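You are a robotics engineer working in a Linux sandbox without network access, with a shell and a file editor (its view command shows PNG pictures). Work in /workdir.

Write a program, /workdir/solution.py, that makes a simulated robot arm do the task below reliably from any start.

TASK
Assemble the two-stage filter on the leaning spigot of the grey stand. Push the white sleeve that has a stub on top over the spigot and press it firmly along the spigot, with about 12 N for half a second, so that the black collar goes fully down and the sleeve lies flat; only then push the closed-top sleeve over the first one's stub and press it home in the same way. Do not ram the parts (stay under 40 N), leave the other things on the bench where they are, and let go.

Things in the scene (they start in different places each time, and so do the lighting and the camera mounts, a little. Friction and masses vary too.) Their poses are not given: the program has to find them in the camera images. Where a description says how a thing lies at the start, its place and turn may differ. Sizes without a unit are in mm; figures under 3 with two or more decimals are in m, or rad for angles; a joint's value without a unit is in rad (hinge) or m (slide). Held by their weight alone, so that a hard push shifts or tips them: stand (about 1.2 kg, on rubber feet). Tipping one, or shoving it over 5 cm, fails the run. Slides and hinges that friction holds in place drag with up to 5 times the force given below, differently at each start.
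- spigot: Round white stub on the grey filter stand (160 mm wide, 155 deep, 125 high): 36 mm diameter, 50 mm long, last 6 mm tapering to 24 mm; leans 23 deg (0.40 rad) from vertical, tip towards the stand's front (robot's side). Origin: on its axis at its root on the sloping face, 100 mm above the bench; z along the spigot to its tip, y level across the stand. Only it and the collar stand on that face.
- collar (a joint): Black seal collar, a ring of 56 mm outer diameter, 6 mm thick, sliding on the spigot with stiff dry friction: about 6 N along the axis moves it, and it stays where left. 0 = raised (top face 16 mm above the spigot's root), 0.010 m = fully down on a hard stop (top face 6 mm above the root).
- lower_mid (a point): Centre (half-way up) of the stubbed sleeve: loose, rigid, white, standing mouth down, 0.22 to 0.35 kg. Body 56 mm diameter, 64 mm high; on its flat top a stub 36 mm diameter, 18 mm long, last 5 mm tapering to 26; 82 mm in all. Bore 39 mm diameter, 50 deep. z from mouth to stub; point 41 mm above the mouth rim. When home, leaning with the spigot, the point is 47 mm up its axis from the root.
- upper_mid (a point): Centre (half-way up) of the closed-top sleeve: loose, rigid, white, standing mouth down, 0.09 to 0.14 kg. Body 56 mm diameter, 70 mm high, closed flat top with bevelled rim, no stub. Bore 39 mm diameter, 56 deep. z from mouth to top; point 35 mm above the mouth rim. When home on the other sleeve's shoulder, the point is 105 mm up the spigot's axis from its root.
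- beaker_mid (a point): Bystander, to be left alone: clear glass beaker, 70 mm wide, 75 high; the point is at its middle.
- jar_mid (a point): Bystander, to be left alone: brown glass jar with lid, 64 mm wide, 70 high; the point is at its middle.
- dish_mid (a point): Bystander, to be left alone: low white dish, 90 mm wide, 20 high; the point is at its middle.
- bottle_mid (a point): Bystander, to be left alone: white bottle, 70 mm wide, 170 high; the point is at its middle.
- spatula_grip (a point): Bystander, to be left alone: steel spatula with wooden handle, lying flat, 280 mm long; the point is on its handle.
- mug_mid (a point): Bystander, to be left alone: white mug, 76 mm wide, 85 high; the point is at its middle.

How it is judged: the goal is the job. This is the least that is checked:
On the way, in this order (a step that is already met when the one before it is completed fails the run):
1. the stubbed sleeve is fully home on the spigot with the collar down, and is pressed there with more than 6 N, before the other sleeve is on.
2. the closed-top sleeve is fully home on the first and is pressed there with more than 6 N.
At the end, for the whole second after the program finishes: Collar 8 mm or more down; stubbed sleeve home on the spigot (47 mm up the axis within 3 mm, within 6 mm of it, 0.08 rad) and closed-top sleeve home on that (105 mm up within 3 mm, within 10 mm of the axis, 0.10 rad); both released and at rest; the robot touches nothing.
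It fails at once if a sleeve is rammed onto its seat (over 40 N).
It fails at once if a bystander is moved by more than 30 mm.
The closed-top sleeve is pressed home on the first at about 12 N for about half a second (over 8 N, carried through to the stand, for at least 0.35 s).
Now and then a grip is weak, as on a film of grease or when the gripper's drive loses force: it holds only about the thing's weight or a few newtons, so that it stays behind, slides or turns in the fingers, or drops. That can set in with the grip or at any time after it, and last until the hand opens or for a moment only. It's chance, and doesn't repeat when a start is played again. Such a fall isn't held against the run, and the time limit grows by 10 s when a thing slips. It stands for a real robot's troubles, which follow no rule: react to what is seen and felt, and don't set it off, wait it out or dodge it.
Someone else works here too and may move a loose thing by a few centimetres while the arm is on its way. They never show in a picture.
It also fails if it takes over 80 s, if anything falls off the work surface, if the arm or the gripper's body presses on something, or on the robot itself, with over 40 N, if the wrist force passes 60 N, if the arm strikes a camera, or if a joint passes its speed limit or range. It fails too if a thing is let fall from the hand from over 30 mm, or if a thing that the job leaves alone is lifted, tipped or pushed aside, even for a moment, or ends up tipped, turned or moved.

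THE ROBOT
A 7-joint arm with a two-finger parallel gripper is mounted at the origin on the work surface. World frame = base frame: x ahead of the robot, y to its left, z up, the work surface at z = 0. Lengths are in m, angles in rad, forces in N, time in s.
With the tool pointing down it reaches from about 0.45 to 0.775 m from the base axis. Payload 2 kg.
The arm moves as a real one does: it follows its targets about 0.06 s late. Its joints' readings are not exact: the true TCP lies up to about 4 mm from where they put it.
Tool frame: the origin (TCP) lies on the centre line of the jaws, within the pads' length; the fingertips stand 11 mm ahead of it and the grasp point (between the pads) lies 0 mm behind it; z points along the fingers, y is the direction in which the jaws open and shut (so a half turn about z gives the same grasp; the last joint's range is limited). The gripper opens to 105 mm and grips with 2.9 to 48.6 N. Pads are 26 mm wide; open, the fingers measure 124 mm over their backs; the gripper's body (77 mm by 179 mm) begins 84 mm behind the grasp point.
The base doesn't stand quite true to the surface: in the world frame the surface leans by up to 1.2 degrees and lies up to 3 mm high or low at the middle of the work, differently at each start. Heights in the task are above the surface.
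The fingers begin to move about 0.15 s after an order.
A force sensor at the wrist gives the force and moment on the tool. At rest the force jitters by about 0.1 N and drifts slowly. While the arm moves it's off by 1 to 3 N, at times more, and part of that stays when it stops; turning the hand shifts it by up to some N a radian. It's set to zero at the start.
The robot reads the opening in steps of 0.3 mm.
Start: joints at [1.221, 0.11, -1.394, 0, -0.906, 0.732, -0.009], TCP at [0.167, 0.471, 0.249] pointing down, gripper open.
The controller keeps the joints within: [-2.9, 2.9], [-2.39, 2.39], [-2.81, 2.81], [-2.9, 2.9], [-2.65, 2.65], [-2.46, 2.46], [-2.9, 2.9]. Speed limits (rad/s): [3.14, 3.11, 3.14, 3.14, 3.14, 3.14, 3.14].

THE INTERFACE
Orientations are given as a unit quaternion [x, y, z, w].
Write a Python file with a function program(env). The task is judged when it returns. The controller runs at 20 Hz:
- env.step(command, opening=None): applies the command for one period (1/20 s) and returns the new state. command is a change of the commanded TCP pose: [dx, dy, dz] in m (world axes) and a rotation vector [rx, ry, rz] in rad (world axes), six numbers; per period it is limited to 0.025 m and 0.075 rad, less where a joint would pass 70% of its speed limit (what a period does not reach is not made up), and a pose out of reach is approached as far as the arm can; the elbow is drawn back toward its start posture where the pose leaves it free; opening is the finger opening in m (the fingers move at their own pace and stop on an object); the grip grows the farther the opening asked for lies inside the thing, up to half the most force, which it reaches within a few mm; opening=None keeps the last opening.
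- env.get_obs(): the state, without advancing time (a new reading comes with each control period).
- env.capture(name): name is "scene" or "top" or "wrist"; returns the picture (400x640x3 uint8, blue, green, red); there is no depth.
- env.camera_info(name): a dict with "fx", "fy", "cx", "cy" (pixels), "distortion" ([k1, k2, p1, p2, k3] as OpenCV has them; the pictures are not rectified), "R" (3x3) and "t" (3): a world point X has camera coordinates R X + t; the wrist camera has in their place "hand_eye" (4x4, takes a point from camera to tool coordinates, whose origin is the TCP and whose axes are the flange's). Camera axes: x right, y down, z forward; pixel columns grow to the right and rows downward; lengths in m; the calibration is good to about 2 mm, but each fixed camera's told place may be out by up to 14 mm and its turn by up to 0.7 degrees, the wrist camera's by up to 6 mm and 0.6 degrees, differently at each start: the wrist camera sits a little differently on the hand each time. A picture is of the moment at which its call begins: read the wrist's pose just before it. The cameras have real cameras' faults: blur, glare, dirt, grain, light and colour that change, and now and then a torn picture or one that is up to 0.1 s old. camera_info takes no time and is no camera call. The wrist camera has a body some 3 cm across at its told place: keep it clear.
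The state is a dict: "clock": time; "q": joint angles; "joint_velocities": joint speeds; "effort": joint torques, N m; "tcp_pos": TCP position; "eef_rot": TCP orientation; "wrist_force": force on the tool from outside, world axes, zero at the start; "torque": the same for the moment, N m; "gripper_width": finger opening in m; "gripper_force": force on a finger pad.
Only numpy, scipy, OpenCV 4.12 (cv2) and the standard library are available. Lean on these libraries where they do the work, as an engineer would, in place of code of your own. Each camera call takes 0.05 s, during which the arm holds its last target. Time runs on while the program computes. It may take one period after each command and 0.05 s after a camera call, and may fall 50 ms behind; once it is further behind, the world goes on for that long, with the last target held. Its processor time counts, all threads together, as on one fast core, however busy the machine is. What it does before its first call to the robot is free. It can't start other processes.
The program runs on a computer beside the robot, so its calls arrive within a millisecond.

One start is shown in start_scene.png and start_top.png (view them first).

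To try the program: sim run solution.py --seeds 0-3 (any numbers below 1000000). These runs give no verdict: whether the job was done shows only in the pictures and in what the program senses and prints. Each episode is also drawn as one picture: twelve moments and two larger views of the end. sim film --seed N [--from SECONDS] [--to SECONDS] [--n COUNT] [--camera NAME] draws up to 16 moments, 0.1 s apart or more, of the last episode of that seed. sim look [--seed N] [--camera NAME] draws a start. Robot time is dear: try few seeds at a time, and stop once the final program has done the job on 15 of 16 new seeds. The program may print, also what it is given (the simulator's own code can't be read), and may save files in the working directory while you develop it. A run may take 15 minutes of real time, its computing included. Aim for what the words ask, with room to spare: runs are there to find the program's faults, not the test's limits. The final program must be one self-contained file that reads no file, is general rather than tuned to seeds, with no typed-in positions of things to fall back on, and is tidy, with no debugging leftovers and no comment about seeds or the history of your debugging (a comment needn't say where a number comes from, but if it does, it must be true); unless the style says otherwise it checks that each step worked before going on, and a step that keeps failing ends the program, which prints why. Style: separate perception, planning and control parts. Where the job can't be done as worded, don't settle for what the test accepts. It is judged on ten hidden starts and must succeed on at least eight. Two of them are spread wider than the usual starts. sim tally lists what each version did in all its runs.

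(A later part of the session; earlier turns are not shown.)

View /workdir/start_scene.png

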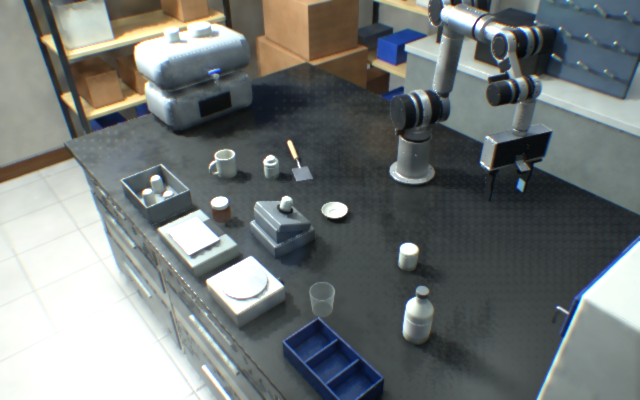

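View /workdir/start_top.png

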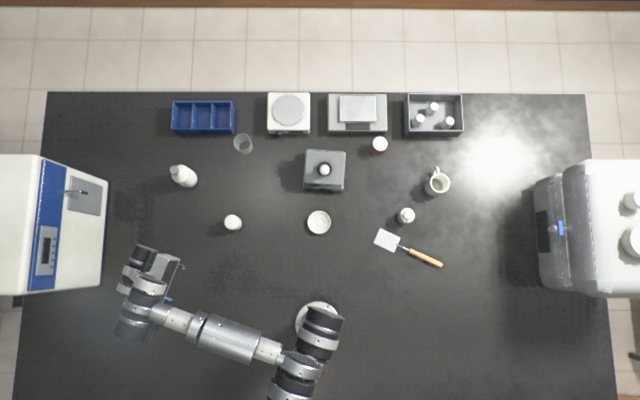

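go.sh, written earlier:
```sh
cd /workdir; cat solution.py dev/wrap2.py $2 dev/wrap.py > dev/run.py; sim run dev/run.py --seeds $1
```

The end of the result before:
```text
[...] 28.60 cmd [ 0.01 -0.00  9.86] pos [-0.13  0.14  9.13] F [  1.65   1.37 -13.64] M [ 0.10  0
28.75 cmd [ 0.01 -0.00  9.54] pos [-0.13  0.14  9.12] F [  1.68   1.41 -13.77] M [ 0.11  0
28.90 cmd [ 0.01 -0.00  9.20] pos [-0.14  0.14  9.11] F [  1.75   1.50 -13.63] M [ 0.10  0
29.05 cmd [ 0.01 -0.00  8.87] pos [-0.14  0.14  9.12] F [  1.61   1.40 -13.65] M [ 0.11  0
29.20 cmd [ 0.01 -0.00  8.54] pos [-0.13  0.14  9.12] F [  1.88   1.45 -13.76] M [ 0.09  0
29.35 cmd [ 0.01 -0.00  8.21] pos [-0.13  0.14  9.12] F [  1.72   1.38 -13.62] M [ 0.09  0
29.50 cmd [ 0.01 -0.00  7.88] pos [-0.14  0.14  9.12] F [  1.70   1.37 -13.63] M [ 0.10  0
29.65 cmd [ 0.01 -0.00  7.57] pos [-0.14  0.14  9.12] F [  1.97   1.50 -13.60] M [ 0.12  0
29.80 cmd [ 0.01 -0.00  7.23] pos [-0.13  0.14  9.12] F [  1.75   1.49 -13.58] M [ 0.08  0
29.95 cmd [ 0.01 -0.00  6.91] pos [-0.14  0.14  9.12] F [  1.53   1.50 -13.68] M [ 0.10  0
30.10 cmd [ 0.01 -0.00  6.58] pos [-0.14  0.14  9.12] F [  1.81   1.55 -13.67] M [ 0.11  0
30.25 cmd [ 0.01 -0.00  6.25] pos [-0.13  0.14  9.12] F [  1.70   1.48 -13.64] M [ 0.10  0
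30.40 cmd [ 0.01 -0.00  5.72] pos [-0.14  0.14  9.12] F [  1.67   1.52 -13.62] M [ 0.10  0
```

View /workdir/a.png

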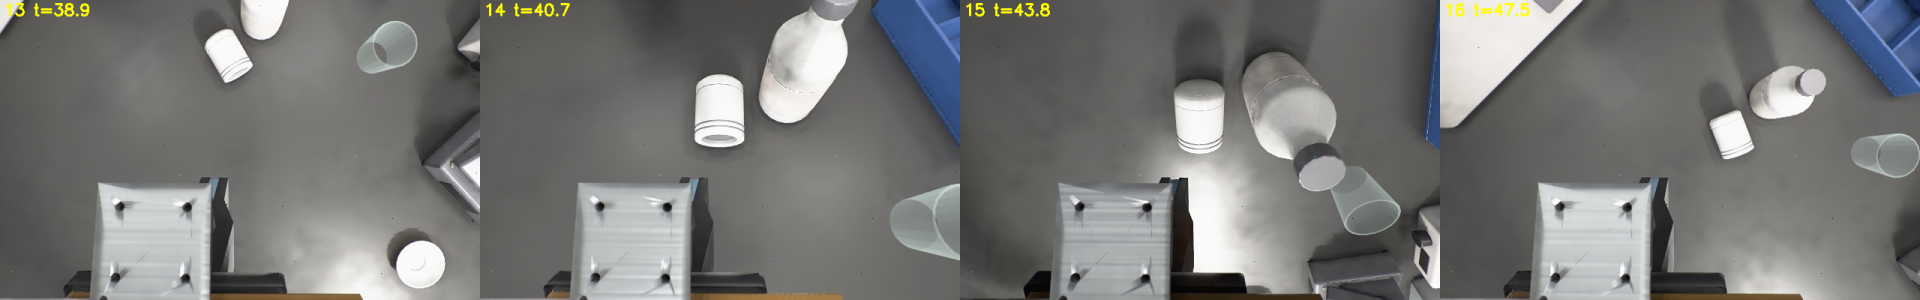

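```bash
cd /workdir; PYTHONPATH=dev python3 - <<'E'
from ed import *
between("OPEN, RELEASE, SQUEEZE","def hand_rotation",'''OPEN, SQUEEZE, SHUT = 82 * MM, 45 * MM, 0.0
SHOULDER, HAND_LENGTH = 0.27 * UP, 0.316    # fitted to the arm's joint and TCP readings
HAND_POINTS = MM * np.array(                # open fingers, body, wrist, bracket and camera
    [(x, y, z) for x in (-13, 13) for y in (-52, -41, 41, 52) for z in (11, -15, -45)]
    + [(x, y, z) for x in (-39, 0, 39) for y in range(-90, 91, 30) for z in (-80, -115, -150)]
    + [(x, y, z) for x in (-45, 45) for y in (-45, 45) for z in (-220, -320)]
    + [(-55, 0, -90), (-97, -24, -150), (-97, -24, -185)])
TRAVEL_ROOM = 25 * MM


@dataclass
class World:
    """What is known about the bench."""
    stand: np.ndarray = None
    bystanders: list = field(default_factory=list)
    sleeves: dict = field(default_factory=dict)     # poses of those that are loose on the bench
    seated: set = field(default_factory=set)        # those left on the stand

    def clearance(self, points, ignore=None):
        """Least distance from the points to anything on the bench but the sleeve to ignore."""
        if self.stand is None:
            return np.inf
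        level = pose([*self.stand[:2, 3], 0], turn(heading(self.stand) * UP))
        local = apply(inverse(level), points)
        stack = (153 * MM, 190 * MM, 240 * MM)[len(self.seated)]
        prisms = [(np.max(np.abs(local[:, :2]) - 85 * MM, 1), 127 * MM),
                  (np.hypot(local[:, 0] + 20 * MM, local[:, 1]) - 42 * MM, stack)]
        things = [(s.middle, *solid.max(0)) for s in self.bystanders for solid in s.shape.solids]
        things += [(shape.middle(place), 35 * MM, shape.height)
                   for shape, place in self.sleeves.items() if shape is not ignore]
        prisms += [(np.linalg.norm(points[:, :2] - centre[:2], axis=1) - radius, height)
                   for centre, radius, height in things]
        return float(min(np.maximum(side, points[:, 2] - height).min() for side, height in prisms))

    def room(self, tool, ignore=None):
        return self.clearance(apply(tool, HAND_POINTS), ignore)


''')
rep('''    clearance = world.clearance(apply(tool, HAND_POINTS), sleeve)
''','''    room = world.room(tool, sleeve)
''')
rep('''    return (100 * max(25 * MM - clearance, 0) + 200 * max(0.28 - reach, reach - 0.78, 0)
            + 4 * max(outward - 0.45, 0))
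''','''    return (100 * max(25 * MM - room, 0) + 100 * (room < 0) + 200 * max(0.28 - reach, reach - 0.78, 0)
            + 4 * max(outward - 0.45, 0))


def cheapest(world, sleeve, options):
    """The hand pose of the cheapest (cost, pose) option; it must not collide."""
    tool = min(options, key=lambda option: option[0], default=(0, None))[1]
    if tool is None or world.room(tool, sleeve) < 0:
        raise Failure(f"there is no room for the hand at the {sleeve.name}")
    return tool
''')
between("    return min((pose(point, hand_rotation(yaw))","def plan_set_down",'''    tools = [pose(point, hand_rotation(yaw)) for yaw in yaws_near(point)]
    return cheapest(world, sleeve, [(hand_cost(world, tool, sleeve) + 0.3 * abs(heading(tool) - heading(world.stand)),
                                     tool) for tool in tools])


def plan_slanted_grasp(world, sleeve):
    """A grasp of a fallen sleeve, slanted so that the hand can give it a quarter turn.

    A lying sleeve needs the fingers to point towards its mouth. Where there is no room for
    that, another slant at least lets it be moved to a free spot.
    """
    place = world.sleeves[sleeve]
    point = apply(place, GRASP_HEIGHT * UP)
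    tilts = [0.9, 0.78, 0.6, 0.45]
    if posture(place) == "lying":
        approaches = [(bearing(-side * place[:3, 2]), side) for side in (1, -1)]
        tilts += [0.0, -0.3, -0.6, -0.8]
    else:
        approaches = [(yaw, side) for yaw in yaws_near(point) for side in (1, -1)]
    options = []
    for yaw, side in approaches:
        if abs(yaw - bearing(point)) < 2.2:
            for tilt in tilts:
                tool = pose(point, hand_rotation(yaw, side * tilt))
                cost = hand_cost(world, tool, sleeve) + (abs(tilt - 0.78) if tilt > 0 else 3.0)
                options.append((cost + 0.1 * abs(yaw), tool))
    return cheapest(world, sleeve, options)


''')
rep("laying = abs(tilt) > np.pi / 2","laying = abs(tilt) > 1.3")
rep("    for spot in np.array([*near[:2], height]) + grid(0.12, 0.06):","    for spot in np.array([*near[:2], height]) + grid(0.18, 0.06):")
rep('''    if not options:
        raise Failure(f"no room to put the {sleeve.name} down")
    return min(options, key=lambda option: option[0])[1]
''','''    return cheapest(world, sleeve, options)
''')
rep('''            for yaw in yaws_near(spot)[::2]:
                rotation''','''            crowding = max(35 * MM + SLEEVE_RADIUS - world.clearance(spot[None] * [1, 1, 0], sleeve), 0)
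            for yaw in yaws_near(spot)[::2]:
                rotation''')
rep('''                cost = hand_cost(world, tool, sleeve) + 3 * gap(spot, near) + 0.15 * abs(yaw - yaw_now)
                cost += 200 * max(30 * MM - world.clearance(apply(tool, body), sleeve), 0)
''','''                cost = hand_cost(world, tool, sleeve) + 200 * crowding
                cost += 3 * gap(spot, near) + 0.15 * abs(yaw - yaw_now)
''')
rep("    body = apply(held, sleeve.hull[::6])\n","")
between("def route(start","# ======",'''def route(world, start, goal, lowest, load=np.zeros((0, 3)), ignore=None):
    """Corners of a path up, across and down, just high enough for the hand and its load.

    A large turn goes by way of the wrist's middle position.
    """
    points = np.vstack([HAND_POINTS, load])
    for height in np.arange(lowest, lowest + 0.25, 0.015):
        across = [at_height(end, max(height, end[2, 3])) for end in (start, goal)]
        if abs(heading(goal) - heading(start)) > 2.4:
            halfway = (across[0][:3, 3] + across[1][:3, 3]) / 2
            across.insert(1, pose(halfway, hand_rotation((heading(goal) + heading(start)) / 2)))
        swept = [apply(nudged(a, difference(b, a) * share), points)
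                 for a, b in zip(across, across[1:]) for share in np.linspace(0, 1, 20)]
        if world.clearance(np.vstack(swept), ignore) > TRAVEL_ROOM:
            break
    return [*across, goal]


''')
between("    def look_from","    def survey",'''    def go(self, tool, opening, lowest=0.2, ignore=None):
        self.arm.move(*route(self.world, self.arm.target, tool, lowest, ignore=ignore), opening=opening)

    def look_from(self, tool, opening=SHUT):
        self.go(tool, opening)
        return self.look()

    def look_at(self, point, yaw, opening=SHUT, distance=0.32, tilt=0.1):
        """Look at a point from the given distance, or from further off if things are in the way."""
        for extra in np.arange(0.0, 0.2, 0.02):
            tool = viewpoint(self.camera, point, hand_rotation(yaw, tilt), distance + extra, (320, 150))
            if self.world.room(tool) > TRAVEL_ROOM:
                break
        return self.look_from(tool, opening)

''')
rep("            arm.move(*route(arm.target, hover, hover[2, 3]), opening=OPEN)","            self.go(hover, OPEN, hover[2, 3], ignore=sleeve)")
rep("        self.arm.move(*route(self.arm.target, back, 0.2), opening=OPEN)","        self.go(back, OPEN, 0.16)")
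rep('''    def carry(self, sleeve, goal, height):
        arm = self.arm
        if not arm.move(*route(arm.target, goal, height), speed=0.3, stop=lambda: not arm.has_sleeve):''','''    def carry(self, sleeve, held, goal, lowest):
        arm = self.arm
        corners = route(self.world, arm.target, goal, lowest, apply(held, sleeve.hull[::4]), ignore=sleeve)
        if not arm.move(*corners, speed=0.3, stop=lambda: not arm.has_sleeve):''')
rep('''        staying = gap(goal[:3, 3], arm.target[:3, 3]) < 30 * MM
        self.carry(sleeve, shifted(goal, uncertainty * UP), 0.09 if staying else TRAVEL_HEIGHT)
''','''        self.carry(sleeve, held, shifted(goal, uncertainty * UP), 0.11 + uncertainty)
''')
rep('''        tip_height = apply(world.stand, stage.tip * UP)[2]
        self.carry(sleeve, over_spigot(world.stand, held, stage.tip + 24 * MM, forward=45 * MM),
                   tip_height + 35 * MM + GRASP_HEIGHT)
''','''        beside = over_spigot(world.stand, held, stage.tip + 24 * MM, forward=45 * MM)
        self.carry(sleeve, held, beside, beside[2, 3])
''')
rep("arm.wait(6, RELEASE)","arm.wait(6, OPEN)")
rep("arm.move(grasp, speed=0.12, stop=arm.pushed(9.0))","arm.move(grasp, speed=0.09, stop=arm.pushed(7.0))")
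rep('''        found = best(fit(sleeve, start.place, views, LYING_SPREAD, (7, 5, 3, 2)) for start in starts)
''','''        found = best(confirm(sleeve, fit(sleeve, start.place, views[:1], LYING_SPREAD).place, views)
                     for start in starts)
''')
rep("held + 1 if abs(error) < 2.5 else 0","held + 1 if -3.0 < error < 2.5 else 0")
rep('''                self.turn_over(sleeve)
''','''                self.turn_over(sleeve)
                self.say(f"{sleeve.name} is {posture(self.world.sleeves[sleeve])} now")
''')
rep('''            raise
        self.say(f"{sleeve.name} is {posture(self.world.sleeves[sleeve])} now")
''','''            raise
''')
rep('''            while posture(self.world.sleeves[sleeve]) != "standing":
''','''            turns = 0
            while posture(self.world.sleeves[sleeve]) != "standing":
                turns += 1
                if turns > 3:
                    raise Failure(f"the {sleeve.name} cannot be stood up")
''')
save()
E
sed -i 's/def _c(self,sleeve,goal,h)/def _c(self,sleeve,*a)/; s/return _carry(self,sleeve,goal,h)/return _carry(self,sleeve,*a)/' dev/fault.py
python3 - <<'E'
s=open('/workdir/dev/fault.py').read()
s=s.replace("global fit","global confirm").replace("f0=fit","f0=confirm").replace("    fit=f\n","    confirm=f\n").replace("finally: fit=f0","finally: confirm=f0")
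open('/workdir/dev/fault.py','w').write(s)
E
(echo "WHICH=1;DELAY=0.7"; cat dev/fault.py) > dev/f1.py;  sh dev/go.sh 11,13,14 dev/f1.py
```

```text
seed 11: ran (67.13 s, 2.48 s of it while the program computed)
  peaks (forces smoothed over 0.04 s; joint_speed as a share of its limit): {'wrist_N': 14.48, 'joint_speed': 0.61}
  printed:
    data/r_25082526106.pkl
            fit stand 0.80 [537.9 -95.9  98.8] d [  5.8   2.3  -1.2 -13.  -27.7   8.5] [-4.1  1.7 -2.3]
      9.8 s  stand at [ 0.538 -0.096  0.099], turned -0.29 rad
          relief 0.102
          relief 0.008
      9.8 s  stubbed sleeve at [0.493 0.264]
      9.8 s  closed-top sleeve at [ 0.417 -0.231]
          ends 0.87
          ends 0.72
     22.4 s  stubbed sleeve slid on to 18.3 mm
     28.9 s  stubbed sleeve pressed home: 8.9 mm of travel, 13 N at the stop, held at 13.7 N, +3.3 mm from the expected height
          ends 0.82
    INJECTED DROP 34.85 [ 0.4209 -0.2275  0.2427]
     35.6 s  closed-top sleeve: it fell out of the fingers
            fit closed-top sleeve 0.91 [ 544.  -288.5   27.5] d [ 1.7  2.7 -0.5 -2.  -2.2 82. ] 
          lying [(array([ 0.517, -0.266]), 0.91), (array([ 0.331, -0.219]), 0.72)]
     37.2 s  closed-top sleeve found lying at [ 0.517 -0.266]
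          end test 0.80 [-0.76  0.64 -0.  ]
          end test 0.88 [ 0.77 -0.64 -0.01]
          ends 0.93
     49.5 s  closed-top sleeve is standing now
          ends 0.98
          ends 0.72
     61.3 s  closed-top sleeve slid on to 70.9 mm
     65.8 s  closed-top sleeve pressed home: 0.1 mm of travel, 12 N at the stop, held at 11.3 N, +1.8 mm from the expected height
     65.8 s  both sleeves are home and released
seed 13: ran (76.37 s, 2.82 s of it while the program computed)
  peaks (forces smoothed over 0.04 s; joint_speed as a share of its limit): {'wrist_N': 14.48, 'joint_speed': 0.73}; upsets: ['lower_stage was moved 32 mm at 12.2 s']
  printed:
    data/r_25082512777.pkl
            fit stand 0.88 [621.9  26.3 102.2] d [-1.4  4.1  2.2  5.  -7.  49.4] [ 0.   2.1 -0.7]
     10.3 s  stand at [0.622 0.026 0.102], turned -0.15 rad
          relief 0.009
          relief 0.120
     10.3 s  closed-top sleeve at [0.452 0.411]
     10.3 s  stubbed sleeve at [ 0.547 -0.163]
          ends 0.68
          ends 0.80
     22.8 s  stubbed sleeve slid on to 18.2 mm
     29.9 s  stubbed sleeve pressed home: 9.2 mm of travel, 15 N at the stop, held at 14.6 N, +0.1 mm from the expected height
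          ends 0.89
    INJECTED DROP 35.4917 [0.4494 0.4073 0.2443]
     36.2 s  closed-top sleeve: it fell out of the fingers
            fit closed-top sleeve 0.54 [779.4 199.1  28. ] d [-2.1 -1.4 -0.   3.5  0.1 54.6] 
            fit closed-top sleeve 0.97 [468.3 585.6  32.1] d [ -1.5  -3.4   4.1  -6.5  11.9 -48.5] 
            fit closed-top sleeve 0.40 [298.3  98.5  27.9] d [ 1.1 -1.  -0.1 -0.4 -0.8 -2.4] 
          lying [(array([0.437, 0.57 ]), 0.97), (array([0.783, 0.166]), 0.36), (array([0.327, 0.079]), 0.19)]
     37.6 s  closed-top sleeve found lying at [0.437 0.57 ]
     42.6 s  closed-top sleeve: the arm cannot reach its goal
            fit closed-top sleeve 0.44 [787.7 585.   28. ] d [ -0.3  -1.   -0.   -0.5   0.  -76.8] 
          lying [(array([0.438, 0.563]), 0.95), (array([0.779, 0.55 ]), 0.18)]
     44.1 s  closed-top sleeve found lying at [0.438 0.563]
            fit closed-top sleeve 0.98 [469.8 579.5  35.2] d [-5.6 -2.9  7.2 -4.4  8.8 -0.6] 
          end test 0.91 [-0.89 -0.45  0.01]
            fit closed-top sleeve 0.72 [411.4 550.3  33.2] d [-3.4 -2.7  5.2  2.6 -5.2 -0.4] 
          end test 0.81 [0.89 0.45 0.01]
          ends 0.97
     58.4 s  closed-top sleeve is standing now
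          ends 0.93
            fit closed-top sleeve 0.50 [537.8  39.  192.3] d [-0.2  0.3  1.8 -0.  -5.5  0.3] 
          ends 0.75
     70.1 s  closed-top sleeve slid on to 70.7 mm
     75.1 s  closed-top sleeve pressed home: 0.8 mm of travel, 12 N at the stop, held at 11.0 N, +0.1 mm from the expected height
     75.1 s  both sleeves are home and released
seed 14: ran (87.34 s, 3.79 s of it while the program computed)
  peaks (forces smoothed over 0.04 s; joint_speed as a share of its limit): {'wrist_N': 16.84, 'joint_speed': 0.69}
  printed:
    data/r_25084191185.pkl
            fit stand 0.90 [ 619.6 -129.8  107.1] d [ -0.6   0.4   7.1  -4.3 -24.   15.2] [-2.4  0.7 -4.9]
      9.4 s  stand at [ 0.62  -0.13   0.107], turned 0.22 rad
          relief 0.082
          relief 0.007
      9.4 s  stubbed sleeve at [0.44  0.308]
      9.4 s  closed-top sleeve at [ 0.372 -0.193]
          ends 0.74
            fit stubbed sleeve 0.28 [ 549.7 -143.4  161. ] d [-0.4 -0.1  1.9  0.9 11.3  1.4] 
          ends 0.19
            fit stubbed sleeve 0.28 [ 549.8 -143.4  160.7] d [-0.5 -0.1  1.8  0.3 12.4  1.2] 
          ends 0.15
     25.3 s  stubbed sleeve: it slipped on the way
            fit stubbed sleeve 0.41 [441.7 306.7  23.1] d [  0.7  -0.7  -0.2  -6.5 -12.8  -0. ] 
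          ends 0.04
            fit stubbed sleeve 0.39 [441.6 306.6  22.7] d [  0.7  -0.7  -0.6  -7.  -11.4  -0. ] 
          ends 0.03
     30.7 s  stubbed sleeve: it slipped as it was lifted
          ends 0.75
            fit stubbed sleeve 0.47 [ 549.2 -146.2  159.8] d [-0.1  0.4  0.9 -1.5  4.3 -0.3] 
          ends 0.60
     39.9 s  stubbed sleeve slid on to 20.9 mm
     47.4 s  stubbed sleeve pressed home: 9.3 mm of travel, 13 N at the stop, held at 13.2 N, -1.7 mm from the expected height
          ends 0.85
    INJECTED DROP 52.4917 [ 0.3822 -0.1909  0.2462]
     53.2 s  closed-top sleeve: it fell out of the fingers
            fit closed-top sleeve 0.92 [ 563.8 -394.6   30.1] d [  1.5   4.9   2.1   2.5   4.9 119.2] 
            fit closed-top sleeve 0.47 [716.9 -29.8  28.4] d [   5.4   -0.1    0.4   -3.3   -1.5 -228.5] 
            fit closed-top sleeve 0.39 [ 308.6 -302.8   28.1] d [-2.3 -0.   0.1 -1.3  0.3 -1.9] 
          lying [(array([ 0.532, -0.381]), 0.92), (array([ 0.321, -0.269]), 0.48), (array([ 0.72 , -0.066]), 0.2), (array([0.809, 0.198]), 0.06)]
     54.4 s  closed-top sleeve found lying at [ 0.532 -0.381]
          end test 0.72 [-0.94  0.35 -0.  ]
          end test 0.72 [ 0.93 -0.36 -0.01]
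     59.9 s  closed-top sleeve: the fingers touched something on the way in
            fit closed-top sleeve 0.91 [ 497.8 -362.9   30.4] d [   1.1    5.5    2.4   -1.5   -4.4 -118.3] 
            fit closed-top sleeve 0.36 [765.7 -54.4  28.3] d [ 0.2  1.1  0.3  0.  -2.7 11.9] 
          lying [(array([ 0.53 , -0.376]), 0.91), (array([ 0.787, -0.244]), 0.6), (array([ 0.323, -0.285]), 0.44), (array([ 0.801, -0.055]), 0.38), (array([0.8  , 0.062]), 0.03)]
     61.6 s  closed-top sleeve found lying at [ 0.53  -0.376]
            fit closed-top sleeve 0.76 [ 503.  -363.3   34. ] d [ -2.8   1.6   6.   -3.3  -8.1 -11.3] 
          end test 0.82 [ 0.92 -0.38  0.01]
          end test 0.77 [-0.93  0.36 -0.  ]
     67.0 s  closed-top sleeve: the fingers touched something on the way in
            fit closed-top sleeve 0.93 [ 497.8 -362.8   30.3] d [   1.1    5.6    2.3   -1.4   -4.3 -121. ] 
            fit closed-top sleeve 0.37 [765.6 -54.2  28.4] d [ 0.1  1.3  0.4  0.  -3.1 10.4] 
          lying [(array([ 0.53 , -0.376]), 0.93), (array([ 0.787, -0.244]), 0.61), (array([ 0.802, -0.055]), 0.41), (array([ 0.323, -0.286]), 0.38), (array([0.8  , 0.062]), 0.0)]
     68.6 s  closed-top sleeve found lying at [ 0.53  -0.376]
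            fit closed-top sleeve 0.76 [ 502.7 -363.1   34.4] d [ -3.1   1.7   6.4  -2.9  -7.1 -12.5] 
          end test 0.82 [ 0.92 -0.39  0.01]
            fit closed-top sleeve 0.84 [ 568.2 -389.8   29.9] d [-2.6  1.1  1.9  0.1  0.4 15.1] 
          end test 0.76 [-0.93  0.36  0.  ]
     74.4 s  closed-top sleeve: the fingers touched something on the way in
            fit closed-top sleeve 0.93 [ 497.8 -362.8   30.2] d [   1.1    5.6    2.2   -1.4   -4.3 -120.7] 
            fit closed-top sleeve 0.37 [765.7 -54.1  28.3] d [ 0.2  1.4  0.3  0.  -3.3 10.5] 
          lying [(array([ 0.53 , -0.376]), 0.93), (array([ 0.787, -0.244]), 0.6), (array([ 0.802, -0.055]), 0.41), (array([ 0.323, -0.286]), 0.37), (array([0.8  , 0.062]), 0.0)]
     76.1 s  closed-top sleeve found lying at [ 0.53  -0.376]
          end test 0.71 [ 0.93 -0.36 -0.01]
          end test 0.76 [-0.93  0.36 -0.  ]
            fit closed-top sleeve 0.49 [ 566.6 -387.2   49.4] d [ 0.3  1.1  1.2 -0.2 -0.6  0. ] 
          ends 0.12
            fit closed-top sleeve 0.49 [ 566.5 -387.1   49.2] d [ 0.3  1.1  1.  -0.1 -0.3  0.2] 
          ends 0.14
     86.0 s  closed-top sleeve: it slipped as it was lifted
     86.0 s  stopped: the closed-top sleeve is not home after 5 attempts
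seed 11 drawn, picture: /workdir/pics/film_27_11.png
seed 13 drawn, picture: /workdir/pics/film_27_13.png
seed 14 drawn, picture: /workdir/pics/film_27_14.png
3 run
```

```bash
cd /workdir; python3 dev/show.py data/r_25084191185.pkl 13 68; python3 dev/tr.py data/r_25084191185.pkl 58.4 59.6 2 | cut -c1-125
```

View /workdir/a.png

```text
58.41 cmd [ 0.00  0.00  0.00] pos [ 0.00  0.00  0.00] F [ 0.11  0.18  2.17] M [-0.02 -0.40  0.01] w 45.1 g 0.0
58.51 cmd [-3.51 -0.00  7.25] pos [-5.64 -0.22 14.14] F [ 0.08  0.53  1.64] M [-0.01 -0.35  0.00] w 62.5 g 0.0
58.61 cmd [-3.75 -0.00  7.75] pos [-7.64 -0.42 16.98] F [ 0.50  0.42  0.24] M [-0.00 -0.31  0.00] w 78.1 g 0.0
58.71 cmd [-3.75 -0.00  7.75] pos [-8.87 -0.40 16.52] F [ 0.55  0.42 -0.32] M [ 0.01 -0.30  0.00] w 81.6 g 0.0
58.81 cmd [-3.75 -0.00  7.75] pos [-9.77 -0.04 16.81] F [ 0.54  0.52  0.14] M [ 0.00 -0.31 -0.01] w 81.9 g 0.0
58.91 cmd [-3.75 -0.00  7.75] pos [-10.35   0.03  17.66] F [ 0.52  0.37  0.27] M [-0.00 -0.31  0.01] w 81.9 g 0.0
59.01 cmd [-3.79 -0.00  7.90] pos [-10.32   0.10  18.31] F [ 0.91  0.15 -0.01] M [-0.02 -0.30  0.00] w 81.9 g 0.0
59.11 cmd [-4.34 -0.00 10.14] pos [-10.21   0.23  19.66] F [ 0.67  0.33 -0.27] M [-0.01 -0.33 -0.00] w 81.9 g 0.0
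59.21 cmd [-5.84 -0.01 16.25] pos [-9.74  0.55 23.31] F [ 1.03  0.68 -0.97] M [ 0.00 -0.31  0.01] w 81.9 g 0.0
59.31 cmd [-7.86 -0.01 24.45] pos [-11.06   0.71  29.48] F [  7.02   4.57 -19.07] M [ 0.03  1.17  0.35] w 81.9 g 10.3
59.41 cmd [-7.45 -0.01 22.80] pos [-11.23   0.82  31.95] F [ 3.02  1.67 -5.82] M [ 0.02  0.32  0.13] w 81.9 g 3.5
59.51 cmd [-5.80 -0.01 16.10] pos [-11.20   0.89  31.00] F [ 0.15  0.42  1.30] M [-0.01 -0.36  0.00] w 81.9 g 0.0
```

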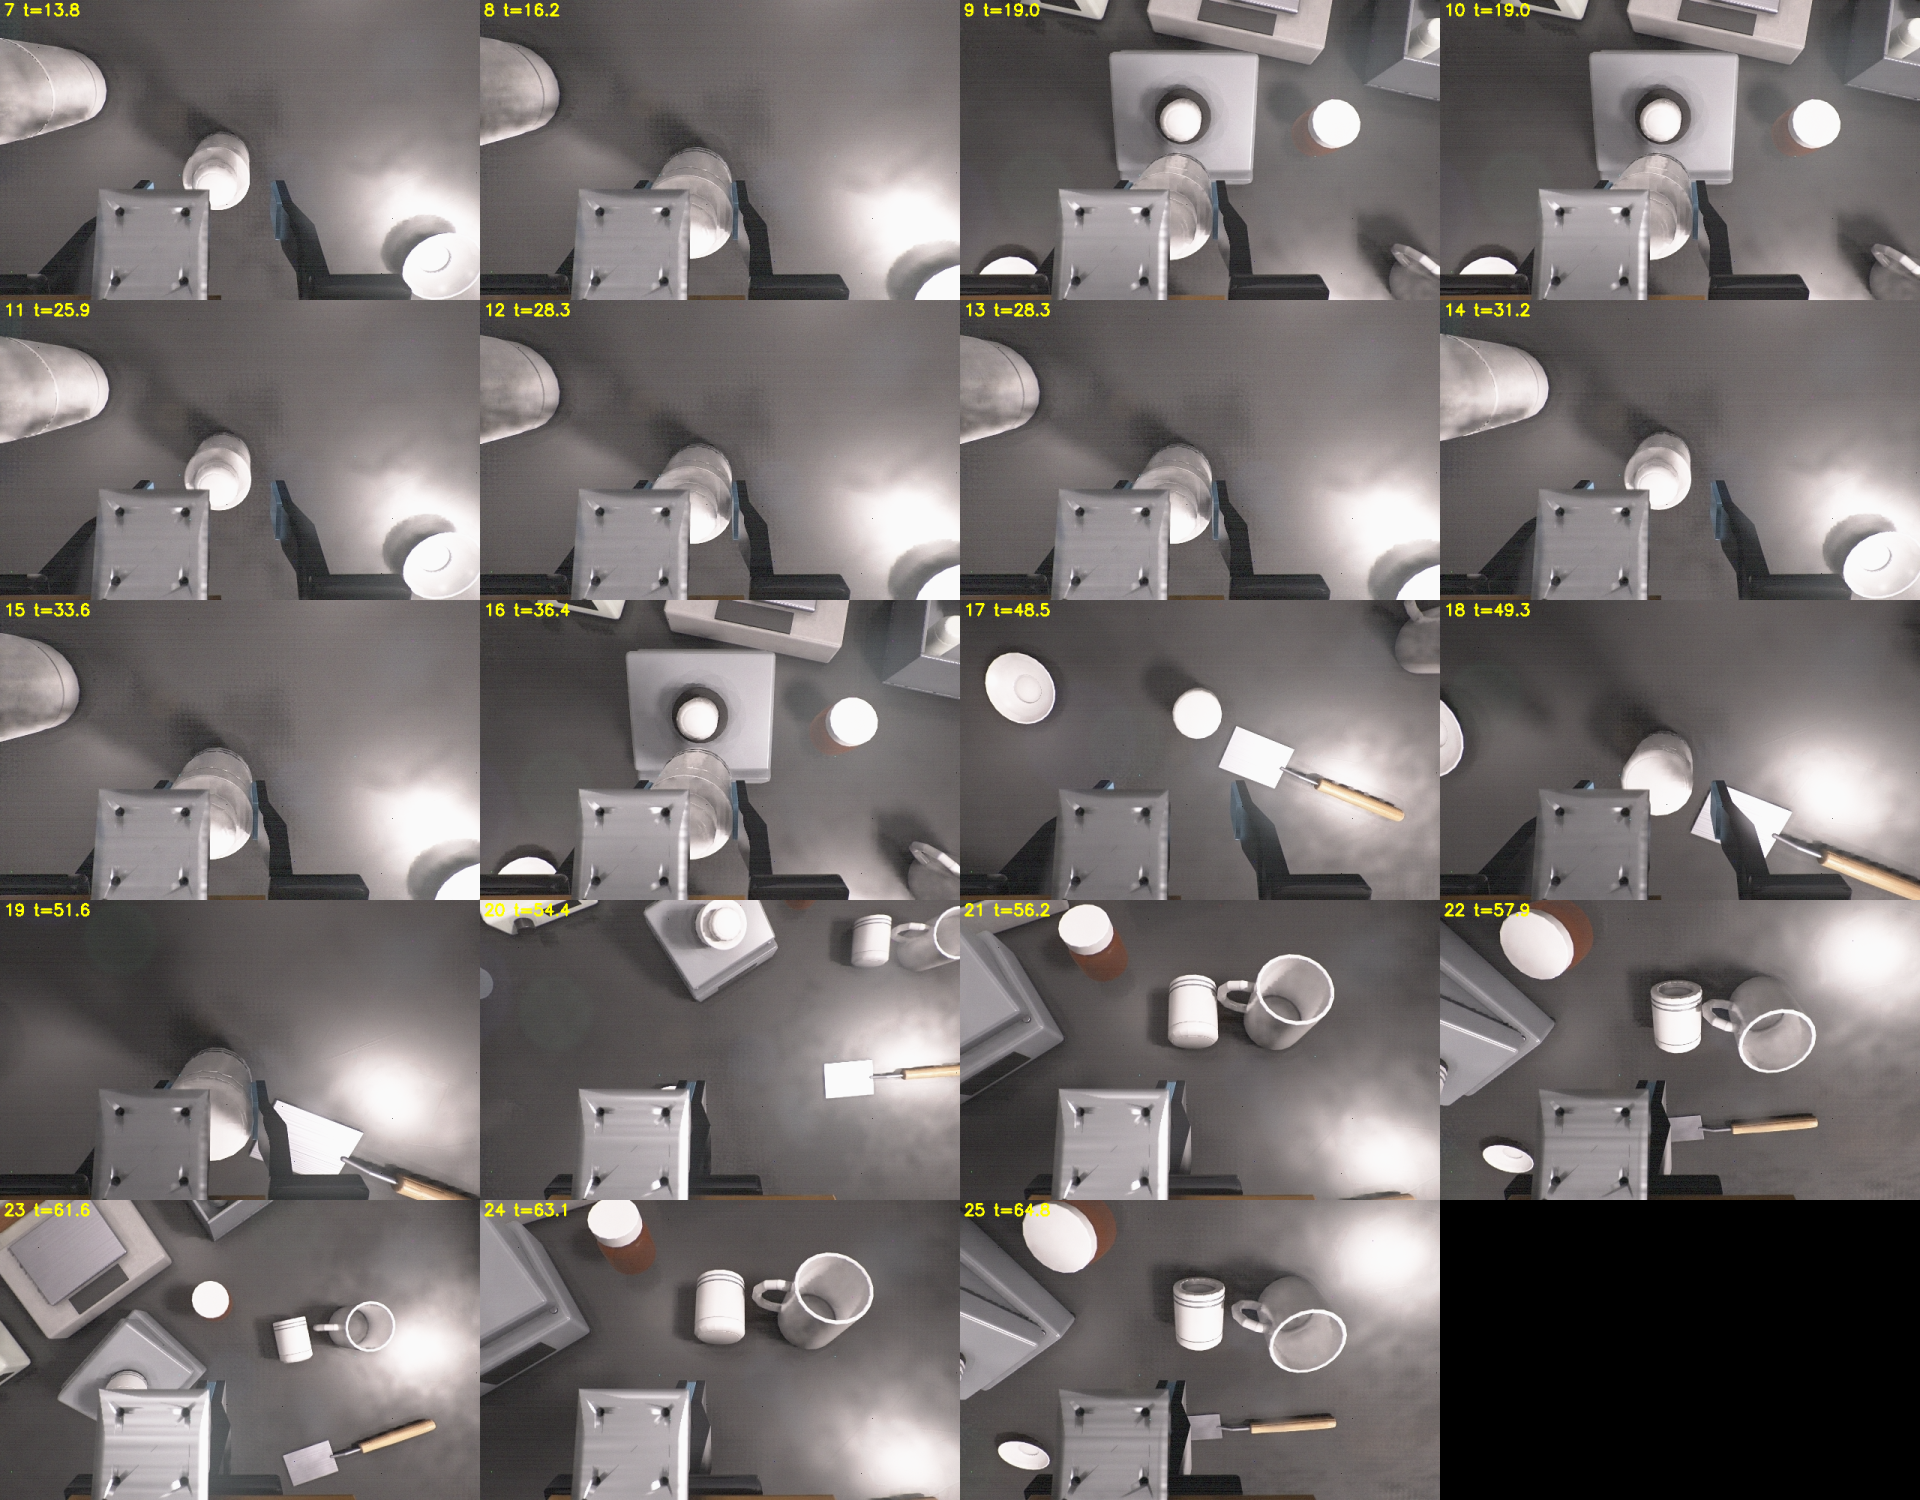

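```bash
cd /workdir; python3 dev/tr.py data/r_25084191185.pkl 15.2 25 4 | cut -c1-6,60-150; python3 dev/tr.py data/r_25084191185.pkl 27.2 28.6 2 | cut -c1-150
cat > dev/t5.py <<'E'
from lib import *
out=[]
D,cam,sh,st=load('data/r_25084191185.pkl')
for i in (8,9,12,15):
    v=mk(cam,sh[i]);exp=pose([0,0,.0377],turn([0,np.pi,0]))
    out.append(draw(v,[(STUBBED,v.tool@exp)],2.4,(190,160,390,360)))
tile(out,4)
E
export OMP_NUM_THREADS=1 OPENBLAS_NUM_THREADS=1; python3 dev/t5.py
```

View /workdir/a.png

```text
15.23 .30  0.38 -0.17] M [-0.01  0.01  0.01] w 81.9 g 0.0
15.43 .17  0.25 -0.09] M [ 0.01  0.00  0.01] w 71.3 g 0.0
15.63 .08  0.34 -0.23] M [ 0.04 -0.02  0.01] w 55.7 g 24.3
15.83 [-0.06  0.78  4.21] M [-0.00 -0.06  0.01] w 54.9 g 24.3
16.03  F [ 0.15  0.69  2.34] M [-0.02 -0.05 -0.01] w 54.9 g 24.3
16.23  F [ 0.01  0.29  3.17] M [ 0.01  0.02 -0.01] w 54.9 g 24.3
16.48  F [ 0.19 -0.09  5.76] M [ 0.01  0.01  0.01] w 54.9 g 24.3
16.68  F [-0.61  0.25  3.59] M [-0.02 -0.02 -0.00] w 54.9 g 24.3
16.88 34.22] F [ 0.86 -0.58  1.77] M [ 0.01  0.02 -0.02] w 54.9 g 24.3
17.08 77.43] F [ 0.20  2.92  1.16] M [-0.30 -0.00 -0.00] w 54.9 g 24.3
17.28 82.03] F [ 0.91  0.37  3.39] M [ 0.03  0.15  0.00] w 54.9 g 24.3
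17.48 81.76] F [ 0.01  0.16  3.64] M [-0.00  0.19  0.01] w 54.9 g 24.3
17.68 81.12] F [-0.32  1.31  2.62] M [ 0.01  0.29 -0.01] w 54.9 g 24.3
17.88 81.00] F [ 1.60  0.97  3.34] M [ 0.00  0.31 -0.00] w 54.9 g 24.3
18.08 80.79] F [-0.93  0.26  3.71] M [-0.01  0.39  0.01] w 54.9 g 24.3
18.28 83.35] F [ 1.21  0.69  3.30] M [-0.01  0.46  0.00] w 54.9 g 24.3
18.48 78.92] F [-0.05 -0.02  3.70] M [ 0.03  0.61  0.03] w 54.9 g 24.3
18.68 63.33] F [-0.54 -1.58  2.52] M [ 0.20  0.53  0.10] w 54.9 g 24.3
18.88 48.25] F [-0.12  0.31  3.77] M [-0.01  0.60 -0.02] w 54.9 g 24.3
19.34 46.79] F [-0.33  0.34  3.29] M [-0.01  0.58  0.01] w 54.9 g 24.3
19.54 60.70] F [ 1.03 -0.55  4.43] M [ 0.07  0.70  0.03] w 54.9 g 24.3
19.74 83.91] F [-0.10  0.34  3.04] M [ 0.04  0.55  0.03] w 54.9 g 24.3
19.94 84.87] F [-0.37  0.09  1.90] M [-0.00  0.46 -0.00] w 54.9 g 24.3
20.14 81.09] F [ 0.73  1.43  3.04] M [-0.02  0.47 -0.01] w 54.9 g 24.3
20.34 83.71] F [-0.75 -0.56  4.24] M [-0.01  0.33 -0.00] w 54.9 g 24.3
20.54 83.38] F [-0.66 -0.19  3.67] M [ 0.01  0.25 -0.02] w 54.9 g 24.3
20.74 83.32] F [-0.14  0.29  4.32] M [-0.01  0.17  0.01] w 54.9 g 24.3
20.94 83.28] F [-0.65 -0.14  3.91] M [-0.02  0.09 -0.01] w 54.9 g 24.3
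21.14 75.69] F [-0.33  3.33  1.73] M [-0.29 -0.12 -0.01] w 54.9 g 24.3
21.34 28.57] F [ 0.97  0.46  3.41] M [-0.04  0.04 -0.01] w 54.9 g 24.3
21.54  F [ 0.34  0.49  4.80] M [-0.00 -0.03  0.01] w 54.9 g 24.3
21.74  F [-0.12  0.39  5.08] M [ 0.01  0.04 -0.00] w 54.9 g 24.3
21.94  F [-0.22  0.31  3.33] M [-0.02 -0.04 -0.00] w 54.9 g 24.3
22.14  F [ 0.15  0.27  3.52] M [-0.02  0.00 -0.00] w 54.9 g 24.3
22.34  F [ 0.08  0.02  2.54] M [ 0.00 -0.01  0.01] w 54.9 g 24.3
22.54  F [-0.46  0.47  3.39] M [ 0.01 -0.01  0.01] w 54.9 g 24.3
22.74  F [-0.25  0.30  3.38] M [-0.01 -0.00  0.01] w 54.9 g 24.3
22.94  F [-0.06  0.36  3.17] M [-0.00 -0.01 -0.01] w 54.9 g 24.3
23.14  F [ 0.33  0.65  3.35] M [-0.00 -0.00  0.01] w 54.9 g 24.3
23.34  F [ 0.22  0.09  3.14] M [ 0.00 -0.01 -0.00] w 54.9 g 24.3
23.54 [-0.07  0.40  3.03] M [ 0.02 -0.01  0.00] w 54.9 g 24.3
23.74 .03  0.12  3.33] M [ 0.01 -0.00  0.00] w 54.9 g 24.3
23.94 .17  0.22 -0.08] M [-0.03  0.17 -0.01] w 54.9 g 24.3
24.14 .88  0.41 -4.66] M [ 0.09  0.30  0.02] w 54.9 g 24.3
24.34 .20  0.50  0.03] M [ 0.00  0.03  0.00] w 79.1 g 0.0
24.54 .02  0.52  0.11] M [-0.03  0.02 -0.00] w 81.9 g 0.0
24.74 [ 0.60  0.45  1.89] M [ 0.01  0.04  0.00] w 81.9 g 0.0
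24.94  F [-1.30  0.72 -0.82] M [-0.02  0.01 -0.02] w 81.9 g 0.0
27.24 cmd [ 0.00  0.00  0.00] pos [ 0.00  0.00  0.00] F [ 0.14  0.23  0.17] M [-0.01  0.01 -0.00] w 81.9 g 0.0
27.34 cmd [ 0.00  0.00  0.00] pos [ 0.01 -0.00  0.00] F [-0.03  0.35  0.27] M [-0.02 -0.00  0.00] w 81.9 g 0.0
27.44 cmd [ 0.00  0.00  0.00] pos [-0.01  0.00 -0.01] F [ 0.09  0.31  0.12] M [-0.00  0.01  0.00] w 78.1 g 0.0
27.54 cmd [ 0.00  0.00  0.00] pos [-0.00 -0.00 -0.00] F [-0.01  0.21  0.05] M [-0.04  0.01  0.01] w 63.3 g 0.0
27.64 cmd [ 0.00  0.00  0.00] pos [-0.03  0.01 -0.01] F [ 0.38  0.51 -0.74] M [ 0.00  0.07  0.00] w 54.9 g 24.3
27.74 cmd [-0.00 -0.00 -1.19] pos [-0.03  0.02 -0.01] F [ 0.25  0.28 -0.74] M [ 0.03  0.05  0.02] w 54.9 g 24.3
27.84 cmd [-0.00 -0.00 -6.97] pos [-0.18  0.08 -0.50] F [-0.08  0.85  2.04] M [-0.03 -0.05 -0.00] w 55.2 g 15.4
27.94 cmd [ -0.00  -0.01 -14.56] pos [ 1.29 -0.54 -6.68] F [ 1.09  0.65  1.84] M [-0.03  0.04  0.02] w 55.4 g 14.8
28.04 cmd [ -0.01  -0.01 -17.78] pos [ -0.12   0.02 -15.64] F [-0.16 -0.54  0.83] M [ 0.08  0.03  0.00] w 55.7 g 14.8
28.14 cmd [ -0.01  -0.01 -18.00] pos [ -1.15   0.46 -18.81] F [-0.00 -0.04  0.96] M [ 0.10 -0.03 -0.00] w 55.7 g 14.8
28.24 cmd [ -0.01  -0.01 -18.00] pos [ -1.12   0.44 -18.83] F [-0.42  0.52  0.63] M [ 0.00 -0.11  0.00] w 55.7 g 14.8
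28.44 cmd [ -0.01  -0.01 -17.93] pos [ -0.65   0.26 -18.85] F [-0.07  0.47  1.35] M [-0.02 -0.08 -0.02] w 55.7 g 14.8
28.54 cmd [ -0.01  -0.01 -16.85] pos [ -0.27   0.42 -18.86] F [-0.06 -0.01  0.99] M [ 0.12 -0.06  0.00] w 55.7 g 14.8
```

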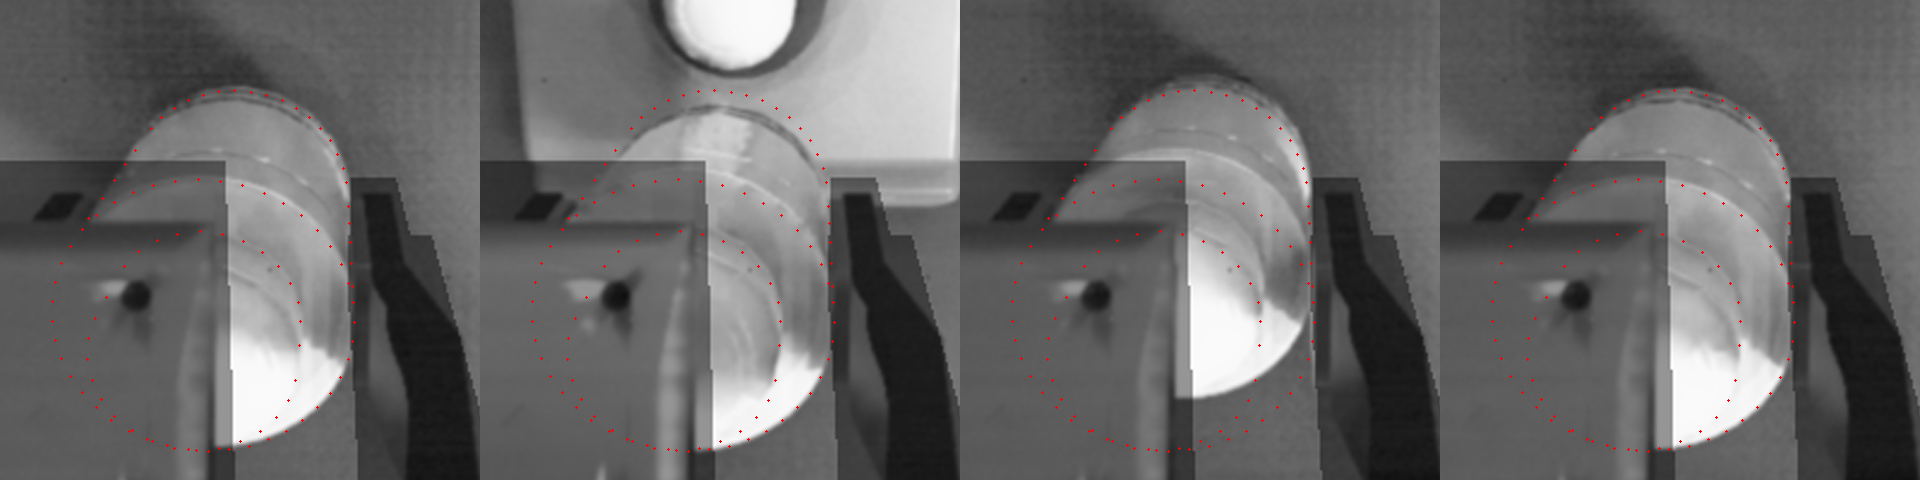

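```bash
cd /workdir; cat > dev/t6.py <<'E'
from lib import *
def grooves(view,place,lo):
    up=place[:3,:3].T@UP;side=np.cross(up,UP)
    z=np.arange(lo,lo+.0145,.0005)
    pts=np.array([SLEEVE_RADIUS*(np.cos(a)*up+np.sin(a)*side)+z[:,None]*UP for a in np.linspace(-.6,.6,9)])
    prof=sample(view.grey,view.project(apply(place,pts))).mean(0,keepdims=True)
    return float(cv2.morphologyEx(prof,cv2.MORPH_BLACKHAT,np.ones((1,11),np.uint8)).mean())
for f,shape in (('data/r_24617509163.pkl',STUBBED),('data/r_24926363583.pkl',CLOSED),('data/r_24926341615.pkl',CLOSED),('data/r_25082526106.pkl',CLOSED),('data/r_25082512777.pkl',CLOSED),('data/r_25084191185.pkl',CLOSED)):
    D,cam,sh,st=load(f);print(f);n=0
    for s in sh[9:]:
        if s[2]['gripper_width']>.01: continue
        v=mk(cam,s);r=find_lying(shape,[v],lambda p:gap(p,st[:3,3])>.1)
        if not r or r[0].score<.6: continue
        m=r[0].middle;yaw=bearing(r[0].place[:3,2]);row=[]
        for flip in (0,np.pi):
            q=best(v.search(shape,lying_pose(shape,m,yaw+flip+a),grid(.02,.002)) for a in (-.1,0,.1));q=fit(shape,q.place,[v],LYING_SPREAD)
            row.append((q.place[:2,2].round(2),round(q.score,2),round(grooves(v,q.place,.001),1)))
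        print('  %.1f'%s[2]['clock'],m[:2],'dist %.2f'%np.linalg.norm(v.frame[:3,3]-m),row);n+=1
        if n>3: break
for f in sorted(glob.glob('data/r_*')):
    D=pickle.load(open(f,'rb'));t=[(round(o['clock'],1),round(o['gripper_force'],1)) for (_,_,p),(_,_,o),(_,_,n) in zip(D['steps'],D['steps'][2:],D['steps'][4:]) if all(.053<x['gripper_width']<.0565 for x in (p,o,n)) and o['gripper_force']<22]
    if t: print(f,len(t),t[:1],t[-1:],min(x[1] for x in t))
E
export OMP_NUM_THREADS=1 OPENBLAS_NUM_THREADS=1; python3 dev/t6.py
```

```text
data/r_24617509163.pkl
  18.6 [ 0.496 -0.252] dist 0.50 [(array([ 0.39, -0.92]), 0.73, 15.3), (array([-0.38,  0.92]), 0.69, 3.3)]
  20.6 [ 0.498 -0.251] dist 0.32 [(array([ 0.39, -0.92]), 0.81, 26.4), (array([-0.39,  0.92]), 0.67, 4.6)]
data/r_24926363583.pkl
  36.4 [0.546 0.359] dist 0.50 [(array([-0.52, -0.86]), 0.93, 7.7), (array([0.51, 0.86]), 0.88, 11.8)]
  38.4 [0.546 0.359] dist 0.32 [(array([0.51, 0.86]), 0.97, 22.0), (array([-0.51, -0.86]), 0.93, 9.7)]
  40.5 [0.547 0.361] dist 0.32 [(array([0.52, 0.86]), 0.93, 26.1), (array([-0.52, -0.85]), 0.76, 2.9)]
data/r_24926341615.pkl
  38.9 [0.496 0.508] dist 0.49 [(array([-0.37, -0.93]), 0.95, 6.1), (array([0.37, 0.93]), 0.88, 6.0)]
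  40.7 [0.494 0.509] dist 0.32 [(array([0.37, 0.93]), 0.93, 15.7), (array([-0.36, -0.93]), 0.93, 8.7)]
  43.8 [0.493 0.506] dist 0.32 [(array([0.37, 0.93]), 0.9, 19.3), (array([-0.37, -0.93]), 0.69, 2.4)]
  47.5 [0.493 0.506] dist 0.48 [(array([-0.37, -0.93]), 0.84, 3.6), (array([0.37, 0.93]), 0.95, 9.1)]
data/r_25082526106.pkl
  37.2 [ 0.517 -0.266] dist 0.50 [(array([-0.76,  0.65]), 0.91, 7.8), (array([ 0.76, -0.65]), 0.81, 13.1)]
  38.6 [ 0.52  -0.266] dist 0.37 [(array([-0.76,  0.64]), 0.88, 11.2), (array([ 0.77, -0.64]), 0.78, 19.5)]
  40.3 [ 0.519 -0.265] dist 0.32 [(array([ 0.77, -0.64]), 0.98, 13.9), (array([-0.77,  0.64]), 0.75, 0.2)]
data/r_25082512777.pkl
  37.6 [0.437 0.57 ] dist 0.51 [(array([-0.89, -0.46]), 0.97, 13.1), (array([0.9 , 0.44]), 0.75, 0.7)]
  39.1 [0.438 0.565] dist 0.32 [(array([-0.9 , -0.45]), 0.98, 14.8), (array([0.9 , 0.45]), 0.72, 0.6)]
  44.1 [0.438 0.563] dist 0.48 [(array([-0.89, -0.45]), 0.95, 11.5), (array([0.89, 0.45]), 0.68, 0.9)]
  45.7 [0.439 0.564] dist 0.32 [(array([-0.89, -0.45]), 0.98, 16.0), (array([0.89, 0.45]), 0.72, 0.7)]
data/r_25084191185.pkl
  54.4 [ 0.532 -0.381] dist 0.56 [(array([-0.92,  0.39]), 0.92, 13.2), (array([ 0.92, -0.39]), 0.72, 1.6)]
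  56.2 [ 0.532 -0.375] dist 0.32 [(array([-0.94,  0.34]), 0.8, 17.7), (array([ 0.93, -0.38]), 0.63, 3.1)]
  57.9 [ 0.531 -0.375] dist 0.33 [(array([ 0.93, -0.36]), 0.83, 10.3), (array([-0.93,  0.38]), 0.81, 14.8)]
  61.6 [ 0.53  -0.376] dist 0.48 [(array([ 0.93, -0.37]), 0.9, 3.3), (array([-0.93,  0.38]), 0.89, 11.7)]
data/r_23829219631.pkl 2 [(32.3, 12.5)] [(32.4, 10.2)] 10.2
data/r_25084191185.pkl 31 [(27.8, 20.9)] [(29.4, 14.8)] 14.8
```

```bash
cd /workdir; cat > dev/t7.py <<'E'
from lib import *
out=[]
for f,t in (('data/r_25082526106.pkl',37.2),('data/r_25084191185.pkl',61.6)):
    D,cam,sh,st=load(f);s=min(sh,key=lambda s:abs(s[2]['clock']-t));v=mk(cam,s)
    r=find_lying(CLOSED,[v],lambda p:gap(p,st[:3,3])>.1);print([(x.middle[:2],x.score) for x in r])
    out.append(draw(v,[(CLOSED,x.place) for x in r[:4]],1.5))
tile(out,2)
E
export OMP_NUM_THREADS=1 OPENBLAS_NUM_THREADS=1; python3 dev/t7.py
```

View /workdir/a.png

```text
[(array([ 0.517, -0.266]), 0.9111801699192634), (array([ 0.331, -0.219]), 0.7218936924439111), (array([ 0.617, -0.057]), 0.3947570635943766), (array([0.402, 0.044]), 0.22931422752503766)]
[(array([ 0.53 , -0.376]), 0.9049982363186073), (array([ 0.787, -0.244]), 0.5959675571236887), (array([ 0.323, -0.285]), 0.43482162064255914), (array([ 0.801, -0.055]), 0.38230272671143284), (array([ 0.668, -0.293]), 0.35096937924291066), (array([0.8  , 0.062]), 0.034093085016727274)]
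```

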